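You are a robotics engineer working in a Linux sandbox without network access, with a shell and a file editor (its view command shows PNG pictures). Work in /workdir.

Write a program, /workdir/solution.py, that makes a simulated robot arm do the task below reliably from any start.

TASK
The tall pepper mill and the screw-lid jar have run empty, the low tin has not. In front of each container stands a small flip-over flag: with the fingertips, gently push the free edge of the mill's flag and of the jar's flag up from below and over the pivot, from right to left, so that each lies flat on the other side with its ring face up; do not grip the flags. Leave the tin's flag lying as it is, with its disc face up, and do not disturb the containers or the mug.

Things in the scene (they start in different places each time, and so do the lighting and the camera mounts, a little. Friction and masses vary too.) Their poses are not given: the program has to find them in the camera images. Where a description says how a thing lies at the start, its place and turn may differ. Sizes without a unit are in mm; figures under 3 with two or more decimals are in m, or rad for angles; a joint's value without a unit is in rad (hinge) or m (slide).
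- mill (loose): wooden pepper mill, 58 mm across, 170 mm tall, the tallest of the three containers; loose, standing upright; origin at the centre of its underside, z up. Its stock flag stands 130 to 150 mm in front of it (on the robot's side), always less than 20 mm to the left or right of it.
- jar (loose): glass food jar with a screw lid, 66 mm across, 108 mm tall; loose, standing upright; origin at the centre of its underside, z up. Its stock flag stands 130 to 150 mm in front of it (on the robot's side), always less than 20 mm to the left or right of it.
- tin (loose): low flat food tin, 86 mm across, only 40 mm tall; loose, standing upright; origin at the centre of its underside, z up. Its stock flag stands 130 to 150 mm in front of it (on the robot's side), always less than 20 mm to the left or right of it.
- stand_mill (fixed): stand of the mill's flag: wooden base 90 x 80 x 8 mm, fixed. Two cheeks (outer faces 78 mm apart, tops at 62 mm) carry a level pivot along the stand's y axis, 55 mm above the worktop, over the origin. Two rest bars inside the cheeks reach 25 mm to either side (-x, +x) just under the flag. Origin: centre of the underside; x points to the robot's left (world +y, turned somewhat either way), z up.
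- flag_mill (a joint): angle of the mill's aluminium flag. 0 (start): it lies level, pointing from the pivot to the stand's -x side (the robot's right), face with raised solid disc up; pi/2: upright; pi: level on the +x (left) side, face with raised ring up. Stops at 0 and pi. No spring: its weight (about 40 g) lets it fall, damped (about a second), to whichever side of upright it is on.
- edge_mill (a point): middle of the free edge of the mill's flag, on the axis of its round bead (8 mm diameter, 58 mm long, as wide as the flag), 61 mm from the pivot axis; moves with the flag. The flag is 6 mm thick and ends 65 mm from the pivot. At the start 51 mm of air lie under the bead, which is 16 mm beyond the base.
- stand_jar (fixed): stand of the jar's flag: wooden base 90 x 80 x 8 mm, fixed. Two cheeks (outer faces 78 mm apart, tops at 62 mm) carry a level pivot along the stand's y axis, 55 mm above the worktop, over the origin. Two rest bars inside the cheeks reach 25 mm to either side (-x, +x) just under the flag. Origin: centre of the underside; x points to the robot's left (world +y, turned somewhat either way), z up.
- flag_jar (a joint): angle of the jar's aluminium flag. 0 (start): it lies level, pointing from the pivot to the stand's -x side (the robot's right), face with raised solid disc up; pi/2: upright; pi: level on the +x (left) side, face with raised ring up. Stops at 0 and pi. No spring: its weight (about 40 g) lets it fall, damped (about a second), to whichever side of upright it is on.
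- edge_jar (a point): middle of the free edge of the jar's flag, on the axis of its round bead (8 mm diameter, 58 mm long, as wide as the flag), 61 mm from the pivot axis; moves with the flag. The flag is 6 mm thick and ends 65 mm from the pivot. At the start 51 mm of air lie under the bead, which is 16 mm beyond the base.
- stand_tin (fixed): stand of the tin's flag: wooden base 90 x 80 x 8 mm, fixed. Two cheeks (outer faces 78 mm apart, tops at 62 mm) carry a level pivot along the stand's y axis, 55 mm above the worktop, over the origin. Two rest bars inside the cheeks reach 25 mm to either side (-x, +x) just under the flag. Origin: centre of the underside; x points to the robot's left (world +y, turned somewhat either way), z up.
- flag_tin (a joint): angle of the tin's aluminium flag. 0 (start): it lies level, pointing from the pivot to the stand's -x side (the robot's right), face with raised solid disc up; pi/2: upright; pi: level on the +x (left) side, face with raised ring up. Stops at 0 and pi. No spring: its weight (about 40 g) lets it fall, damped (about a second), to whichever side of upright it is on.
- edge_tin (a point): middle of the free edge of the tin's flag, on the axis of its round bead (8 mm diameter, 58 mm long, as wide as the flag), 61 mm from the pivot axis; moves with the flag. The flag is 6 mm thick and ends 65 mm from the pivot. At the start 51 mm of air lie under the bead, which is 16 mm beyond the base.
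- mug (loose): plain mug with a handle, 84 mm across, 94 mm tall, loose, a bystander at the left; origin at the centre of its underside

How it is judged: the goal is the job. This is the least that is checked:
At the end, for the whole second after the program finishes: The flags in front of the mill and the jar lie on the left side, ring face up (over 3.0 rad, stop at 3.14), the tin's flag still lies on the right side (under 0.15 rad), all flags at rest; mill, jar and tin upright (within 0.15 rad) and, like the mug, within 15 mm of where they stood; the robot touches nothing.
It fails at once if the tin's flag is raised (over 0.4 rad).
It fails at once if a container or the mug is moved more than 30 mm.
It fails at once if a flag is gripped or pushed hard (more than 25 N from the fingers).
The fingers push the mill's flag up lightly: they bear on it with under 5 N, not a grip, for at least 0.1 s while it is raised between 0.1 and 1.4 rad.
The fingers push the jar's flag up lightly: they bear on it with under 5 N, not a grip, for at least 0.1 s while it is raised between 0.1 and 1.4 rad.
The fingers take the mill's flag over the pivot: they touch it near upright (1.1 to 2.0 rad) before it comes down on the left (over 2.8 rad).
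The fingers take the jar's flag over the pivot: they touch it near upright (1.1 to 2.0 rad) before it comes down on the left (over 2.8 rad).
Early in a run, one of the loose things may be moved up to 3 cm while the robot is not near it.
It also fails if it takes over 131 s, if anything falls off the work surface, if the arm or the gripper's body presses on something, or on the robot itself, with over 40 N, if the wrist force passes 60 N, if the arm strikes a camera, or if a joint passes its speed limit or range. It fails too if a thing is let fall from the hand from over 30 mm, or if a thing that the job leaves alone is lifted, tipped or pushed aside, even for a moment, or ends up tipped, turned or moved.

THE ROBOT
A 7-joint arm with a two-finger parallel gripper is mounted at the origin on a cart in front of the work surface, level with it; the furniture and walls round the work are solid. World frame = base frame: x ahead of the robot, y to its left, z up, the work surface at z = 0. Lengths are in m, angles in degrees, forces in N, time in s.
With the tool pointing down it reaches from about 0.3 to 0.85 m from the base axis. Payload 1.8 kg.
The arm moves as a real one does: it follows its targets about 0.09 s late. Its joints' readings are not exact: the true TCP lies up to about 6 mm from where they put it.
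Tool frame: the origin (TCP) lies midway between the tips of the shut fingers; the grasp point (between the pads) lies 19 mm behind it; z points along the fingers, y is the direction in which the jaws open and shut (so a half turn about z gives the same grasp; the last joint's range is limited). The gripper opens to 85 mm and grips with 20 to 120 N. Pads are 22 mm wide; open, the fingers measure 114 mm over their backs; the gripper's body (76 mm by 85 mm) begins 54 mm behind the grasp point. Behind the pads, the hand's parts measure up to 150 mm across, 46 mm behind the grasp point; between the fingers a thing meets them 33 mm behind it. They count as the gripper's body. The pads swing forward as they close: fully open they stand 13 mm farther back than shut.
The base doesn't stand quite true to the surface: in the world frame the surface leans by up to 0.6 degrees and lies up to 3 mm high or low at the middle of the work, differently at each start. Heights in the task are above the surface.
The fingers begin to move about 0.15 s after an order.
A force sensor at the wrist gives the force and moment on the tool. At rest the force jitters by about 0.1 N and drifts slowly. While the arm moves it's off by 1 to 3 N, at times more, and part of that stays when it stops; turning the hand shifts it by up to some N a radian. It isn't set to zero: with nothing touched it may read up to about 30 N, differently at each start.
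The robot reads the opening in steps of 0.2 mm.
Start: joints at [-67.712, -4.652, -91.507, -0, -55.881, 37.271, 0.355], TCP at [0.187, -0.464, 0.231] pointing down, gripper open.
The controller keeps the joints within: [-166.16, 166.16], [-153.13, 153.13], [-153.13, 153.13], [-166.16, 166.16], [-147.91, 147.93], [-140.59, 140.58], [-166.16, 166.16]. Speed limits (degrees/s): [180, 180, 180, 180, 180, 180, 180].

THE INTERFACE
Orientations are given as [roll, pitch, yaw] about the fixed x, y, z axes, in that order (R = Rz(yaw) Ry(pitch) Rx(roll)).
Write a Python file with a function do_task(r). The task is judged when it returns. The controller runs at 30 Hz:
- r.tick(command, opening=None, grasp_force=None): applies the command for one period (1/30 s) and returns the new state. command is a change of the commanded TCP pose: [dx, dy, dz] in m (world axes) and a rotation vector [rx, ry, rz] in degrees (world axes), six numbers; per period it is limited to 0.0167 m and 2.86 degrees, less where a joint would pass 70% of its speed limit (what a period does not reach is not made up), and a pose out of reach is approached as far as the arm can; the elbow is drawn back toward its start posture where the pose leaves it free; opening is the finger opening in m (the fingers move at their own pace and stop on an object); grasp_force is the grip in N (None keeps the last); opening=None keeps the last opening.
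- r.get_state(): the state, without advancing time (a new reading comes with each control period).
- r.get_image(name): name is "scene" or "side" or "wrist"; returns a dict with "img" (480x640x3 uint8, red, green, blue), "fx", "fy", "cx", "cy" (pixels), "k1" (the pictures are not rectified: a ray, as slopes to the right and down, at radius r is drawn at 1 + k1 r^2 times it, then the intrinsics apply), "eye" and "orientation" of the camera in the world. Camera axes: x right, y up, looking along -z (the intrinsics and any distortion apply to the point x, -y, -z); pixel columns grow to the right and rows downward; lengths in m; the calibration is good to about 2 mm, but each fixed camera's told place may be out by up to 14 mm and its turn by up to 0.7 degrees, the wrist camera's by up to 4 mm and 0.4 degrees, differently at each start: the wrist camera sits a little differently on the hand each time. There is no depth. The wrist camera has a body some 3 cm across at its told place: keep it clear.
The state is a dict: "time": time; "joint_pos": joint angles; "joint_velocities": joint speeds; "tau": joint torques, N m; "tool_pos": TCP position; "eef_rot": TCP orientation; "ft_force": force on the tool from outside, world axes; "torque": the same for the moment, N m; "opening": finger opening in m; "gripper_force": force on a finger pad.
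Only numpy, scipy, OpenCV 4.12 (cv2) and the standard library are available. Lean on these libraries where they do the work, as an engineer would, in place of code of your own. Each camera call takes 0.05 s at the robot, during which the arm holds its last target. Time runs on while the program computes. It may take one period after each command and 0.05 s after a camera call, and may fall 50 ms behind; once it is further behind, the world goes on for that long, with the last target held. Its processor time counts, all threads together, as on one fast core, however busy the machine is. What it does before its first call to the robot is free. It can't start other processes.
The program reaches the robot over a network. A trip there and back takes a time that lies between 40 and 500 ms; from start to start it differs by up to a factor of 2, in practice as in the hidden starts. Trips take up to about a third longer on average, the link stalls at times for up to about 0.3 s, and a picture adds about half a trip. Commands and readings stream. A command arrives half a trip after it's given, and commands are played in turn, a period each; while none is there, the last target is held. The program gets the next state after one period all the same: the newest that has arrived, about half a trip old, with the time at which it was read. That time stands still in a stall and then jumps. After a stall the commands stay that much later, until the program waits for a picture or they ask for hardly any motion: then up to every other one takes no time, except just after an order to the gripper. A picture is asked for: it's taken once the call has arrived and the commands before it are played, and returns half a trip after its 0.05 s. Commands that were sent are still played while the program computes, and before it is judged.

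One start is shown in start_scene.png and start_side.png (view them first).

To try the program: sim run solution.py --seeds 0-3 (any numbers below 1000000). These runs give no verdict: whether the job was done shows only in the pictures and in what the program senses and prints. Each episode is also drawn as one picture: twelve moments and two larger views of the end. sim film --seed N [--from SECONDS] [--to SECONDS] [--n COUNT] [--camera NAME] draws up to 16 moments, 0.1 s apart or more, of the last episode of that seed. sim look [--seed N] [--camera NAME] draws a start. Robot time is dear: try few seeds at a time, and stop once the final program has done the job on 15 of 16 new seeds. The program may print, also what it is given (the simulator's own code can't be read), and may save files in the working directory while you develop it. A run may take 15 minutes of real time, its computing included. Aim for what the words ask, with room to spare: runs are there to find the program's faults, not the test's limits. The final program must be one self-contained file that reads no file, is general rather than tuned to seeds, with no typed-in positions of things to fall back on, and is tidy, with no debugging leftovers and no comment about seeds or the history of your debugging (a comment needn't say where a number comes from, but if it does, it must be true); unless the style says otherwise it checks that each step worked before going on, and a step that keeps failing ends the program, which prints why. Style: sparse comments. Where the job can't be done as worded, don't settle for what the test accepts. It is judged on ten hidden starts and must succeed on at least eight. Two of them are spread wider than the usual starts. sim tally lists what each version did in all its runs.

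View /workdir/start_scene.png

View /workdir/start_side.png

```bash
cd /workdir; ls -la; sim --help; nproc; python3 -c "import cv2, scipy, numpy; print(cv2.__version__, scipy.__version__, numpy.__version__)"; pip list 2>/dev/null
```

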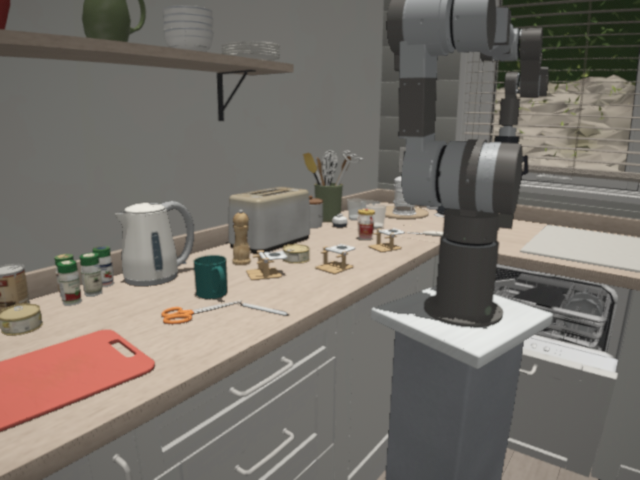

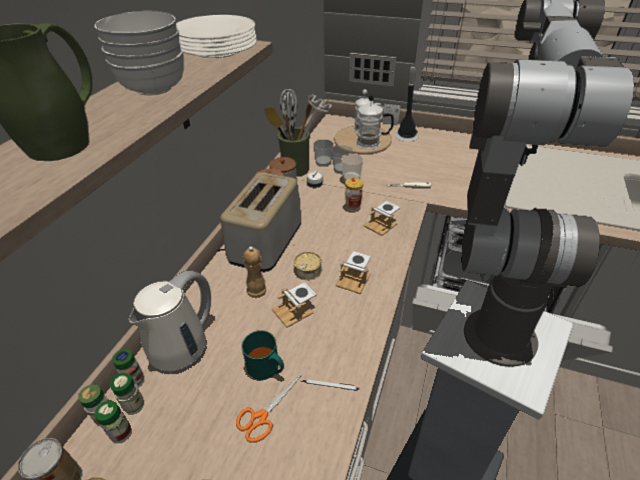

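```text
total 736
drwxr-xr-x  3 agent agent   4096 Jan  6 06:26 .
drwxr-xr-x 23 root  root    4096 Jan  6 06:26 ..
drwxr-xr-x  2 agent agent   4096 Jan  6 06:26 pics
-rw-r--r--  1 agent agent 314804 Jan  1  1970 start_scene.png
-rw-r--r--  1 agent agent 423485 Jan  1  1970 start_side.png
usage: sim [-h] {run,look,film,tally} ...

positional arguments:
  {run,look,film,tally}

options:
  -h, --help            show this help message and exit
4
4.12.0 1.16.1 2.3.5
```

```bash
cd /workdir; for c in run look film tally; do sim $c --help; done; for s in 1 2 3 4; do sim look --seed $s --camera side; done; ls pics
```

```text
usage: sim run [-h] [--seeds SEEDS] [--film] program

positional arguments:
  program

options:
  -h, --help     show this help message and exit
  --seeds SEEDS
  --film
usage: sim look [-h] [--seed SEED] [--camera CAMERA]

options:
  -h, --help       show this help message and exit
  --seed SEED
  --camera CAMERA
usage: sim film [-h] [--seed SEED] [--from START] [--to STOP] [--n N]
                [--camera CAMERA]

options:
  -h, --help       show this help message and exit
  --seed SEED
  --from START
  --to STOP
  --n N
  --camera CAMERA
usage: sim tally [-h] [program]

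positional arguments:
  program

options:
  -h, --help  show this help message and exit
picture: /workdir/pics/look_1.png
picture: /workdir/pics/look_2.png
picture: /workdir/pics/look_3.png
picture: /workdir/pics/look_4.png
look_1.png
look_2.png
look_3.png
look_4.png
```

```bash
cd /workdir; for s in 5 6; do sim look --seed $s --camera side; done; python3 -c "
import cv2,numpy as np
I=[cv2.imread(f'pics/look_{i}.png') for i in range(1,7)]
print(I[0].shape)
cv2.imwrite('m.png',np.vstack([np.hstack(I[:3]),np.hstack(I[3:])]))"
cat > p0.py <<'E'
import numpy as np
def do_task(r):
    print(r.get_state())
    for n in ['scene','side','wrist']:
        d=r.get_image(n); print(n,{k:v for k,v in d.items() if k!='img'})
        import cv2; cv2.imwrite(f'/workdir/{n}0.png',d['img'][:,:,::-1])
    print(r.get_state())
E
sim run p0.py --seeds 0
```

View /workdir/m.png

```text
picture: /workdir/pics/look_5.png
picture: /workdir/pics/look_6.png
(480, 640, 3)
seed 0: ran (3.16 s)
  peaks (forces smoothed over 0.04 s; joint_speed as a share of its limit): {'wrist_N': 0.12, 'joint_speed': 0.0}
  printed:
    {'time': 0.0, 'joint_pos': array([-6.77138035e+01, -4.33043162e+00, -9.15164992e+01,  7.44863061e-02,
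           -5.60028581e+01,  3.72745972e+01,  3.55400468e-01]), 'joint_velocities': array([ 0.00239944, -0.00662172,  0.01036785,  0.02759502, -0.0183896 ,
            0.09933204,  0.02488433]), 'tau': array([-1.27557160e-01, -3.40341849e+01,  4.69579711e+01, -1.71640959e+00,
            2.32652188e+00, -3.25314553e-02,  1.16682965e-02]), 'tool_pos': array([ 0.18667845, -0.46215512,  0.22819876]), 'eef_rot': array([-179.92847772,    0.46397274,  -68.06495666]), 'ft_force': array([  3.47097707,   6.72934977, -11.27536876]), 'torque': array([ 0.2131637 , -0.01032499,  0.05707992]), 'gripper_force': 0.0, 'opening': 0.085314}
    scene {'fx': 458.6589617873009, 'fy': 458.6589617873009, 'cx': 318.91740706430863, 'cy': 235.2680262714692, 'k1': -0.09445037595298918, 'eye': array([-0.58200125,  0.88225959,  0.42457032]), 'orientation': array([  75.30195693,    1.88098429, -129.07992257])}
    side {'fx': 439.4329758865158, 'fy': 439.4329758865158, 'cx': 318.9977276525175, 'cy': 249.27306951129347, 'k1': 0.022513111335534353, 'eye': array([-0.02714042,  0.86212076,  0.96103656]), 'orientation': array([  48.21643643,    0.64702919, -146.95371191])}
    wrist {'fx': 411.03181403492096, 'fy': 411.03181403492096, 'cx': 320.3084561898588, 'cy': 238.659668646426, 'k1': 0.029318104578607354, 'eye': array([ 0.22738927, -0.53006831,  0.36825488]), 'orientation': array([-1.80708158e+01,  2.74551082e-02, -1.58045486e+02])}
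    {'time': 1.6333, 'joint_pos': array([-6.77103459e+01, -4.33041039e+00, -9.15074366e+01,  7.65289230e-02,
           -5.60036870e+01,  3.72754951e+01,  3.55183744e-01]), 'joint_velocities': array([ 0.01802822, -0.01930257, -0.03137222,  0.02442415, -0.03704575,
           -0.00808018,  0.01203349]), 'tau': array([-1.04572556e-01, -3.40333522e+01,  4.70326536e+01, -1.71928585e+00,
            2.31207149e+00, -3.84170168e-02, -3.93571473e-03]), 'tool_pos': array([ 0.18674119, -0.46218772,  0.22827958]), 'eef_rot': array([-179.92639111,    0.45667054,  -68.06116293]), 'ft_force': array([  3.47099952,   6.65391733, -11.18983964]), 'torque': array([ 0.21915632, -0.0153868 ,  0.05696792]), 'gripper_force': 0.0, 'opening': 0.085314}
1 run
```

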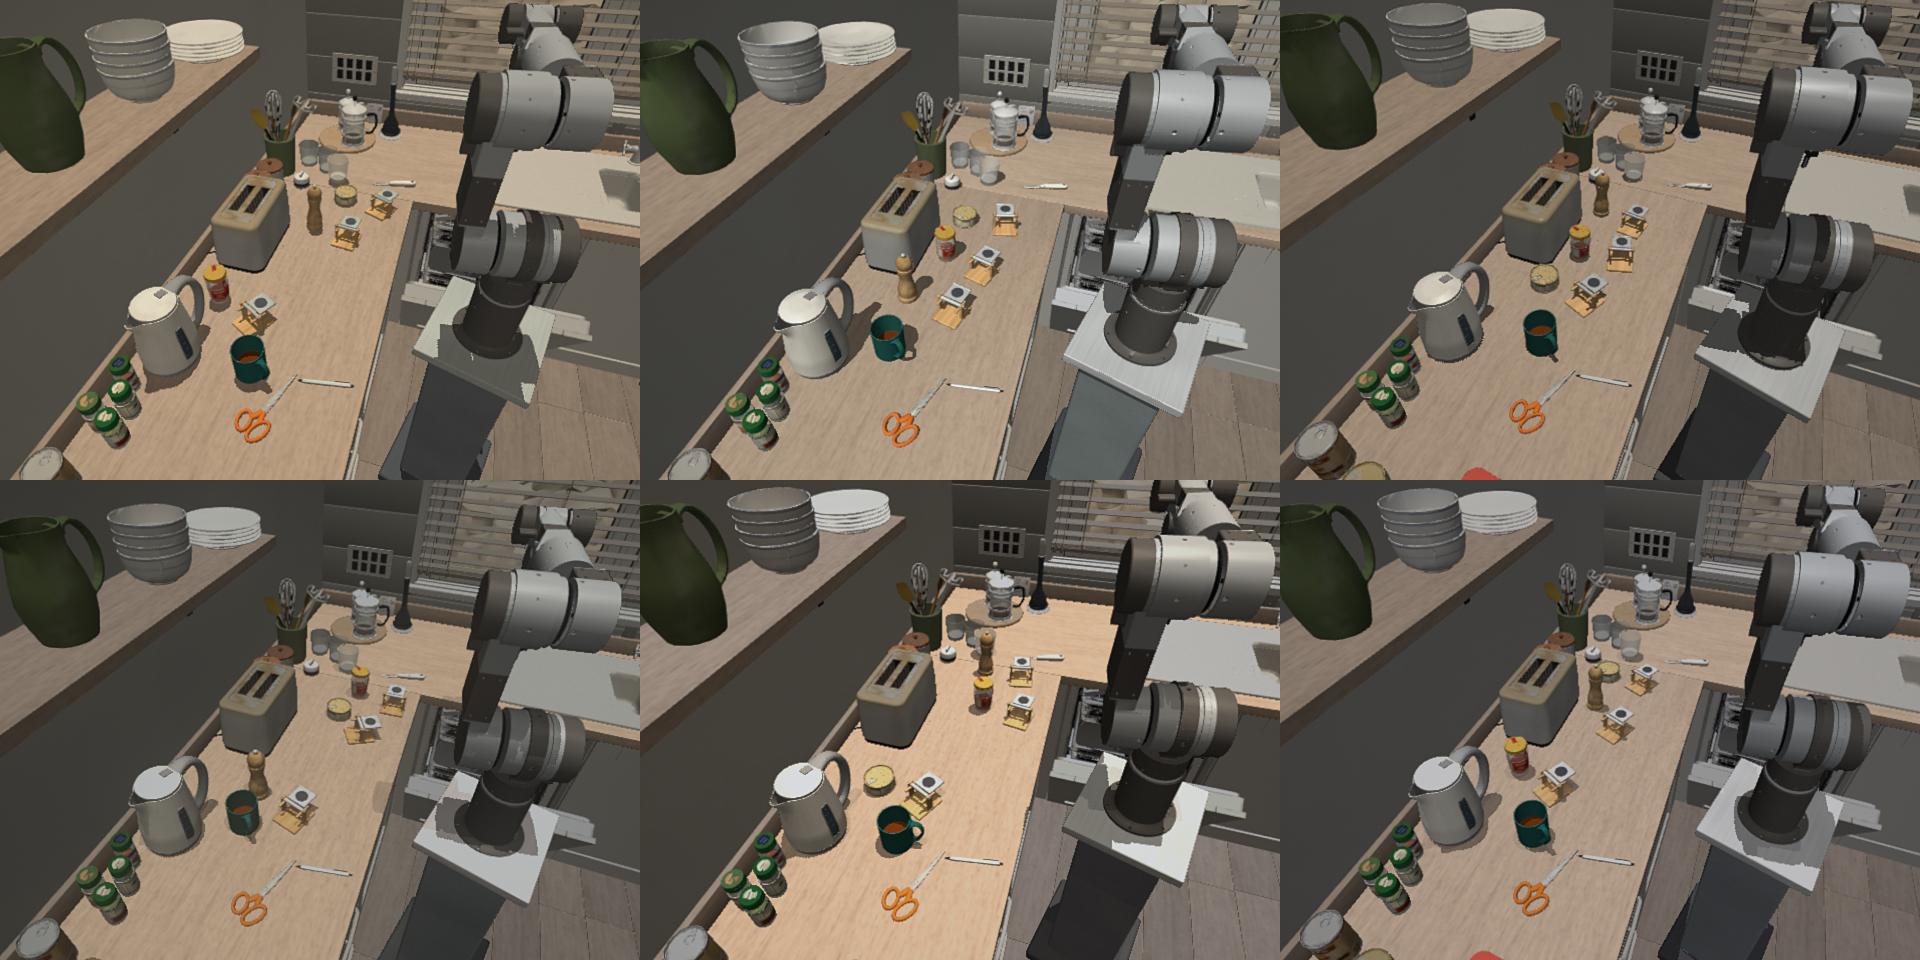

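View /workdir/wrist0.png

```bash
cd /workdir; ls pics; cat > geo.py <<'E'
import numpy as np
from scipy.spatial.transform import Rotation as Ro
E
python3 -c "
from geo import *
R=Ro.from_euler('xyz',[-179.92847772,0.46397274,-68.06495666],degrees=True)
C=Ro.from_euler('xyz',[-18.0708158,0.027,-158.045486],degrees=True)
print(R.inv().apply(np.array([0.22738927,-0.53006831,0.36825488])-[0.18667845,-0.46215512,0.22819876]))
print((R.inv()*C).as_matrix().round(3))
C=Ro.from_euler('xyz',[48.21643643,0.64702919,-146.95371191],degrees=True);e=np.array([-0.02714042,0.86212076,0.96103656])
def bp(u,v,z):
  d=C.apply([(u-319)/439.4,-(v-249.3)/439.4,-1]);return e+d*(z-e[2])/d[2]
for n,p in dict(f1=(302,293,.058),f2=(358,260,.058),f3=(387,208,.058),mill=(256,290,0),tin=(307,260,.04),jar=(353,205,0),mug=(262,365,0),toast=(250,270,0),toast2=(297,228,0),edge=(398,320,0),edge2=(425,205,0),wall=(205,262,0)).items(): print(n,bp(*p).round(3))
"
```

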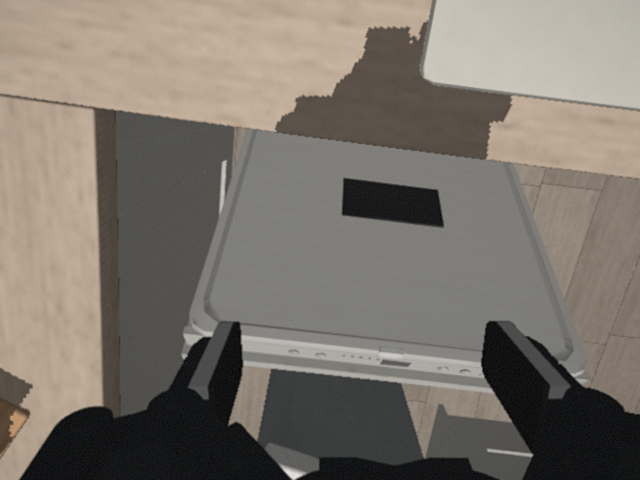

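```text
look_1.png
look_2.png
look_3.png
look_4.png
look_5.png
look_6.png
[ 0.07706785 -0.01256996 -0.14066923]
[[ 0.     0.953  0.302]
 [ 1.    -0.    -0.001]
 [-0.001  0.302 -0.953]]
f1 [0.473 0.198 0.058]
f2 [ 0.407 -0.002  0.058]
f3 [ 0.451 -0.283  0.058]
mill [0.628 0.22  0.   ]
tin [0.548 0.065 0.04 ]
jar [ 0.596 -0.307  0.   ]
mug [0.45  0.414 0.   ]
toast [ 0.698  0.163 -0.   ]
toast2 [ 0.694 -0.086  0.   ]
edge [0.223 0.096 0.   ]
edge2 [ 0.372 -0.448 -0.   ]
wall [0.843 0.212 0.   ]
```

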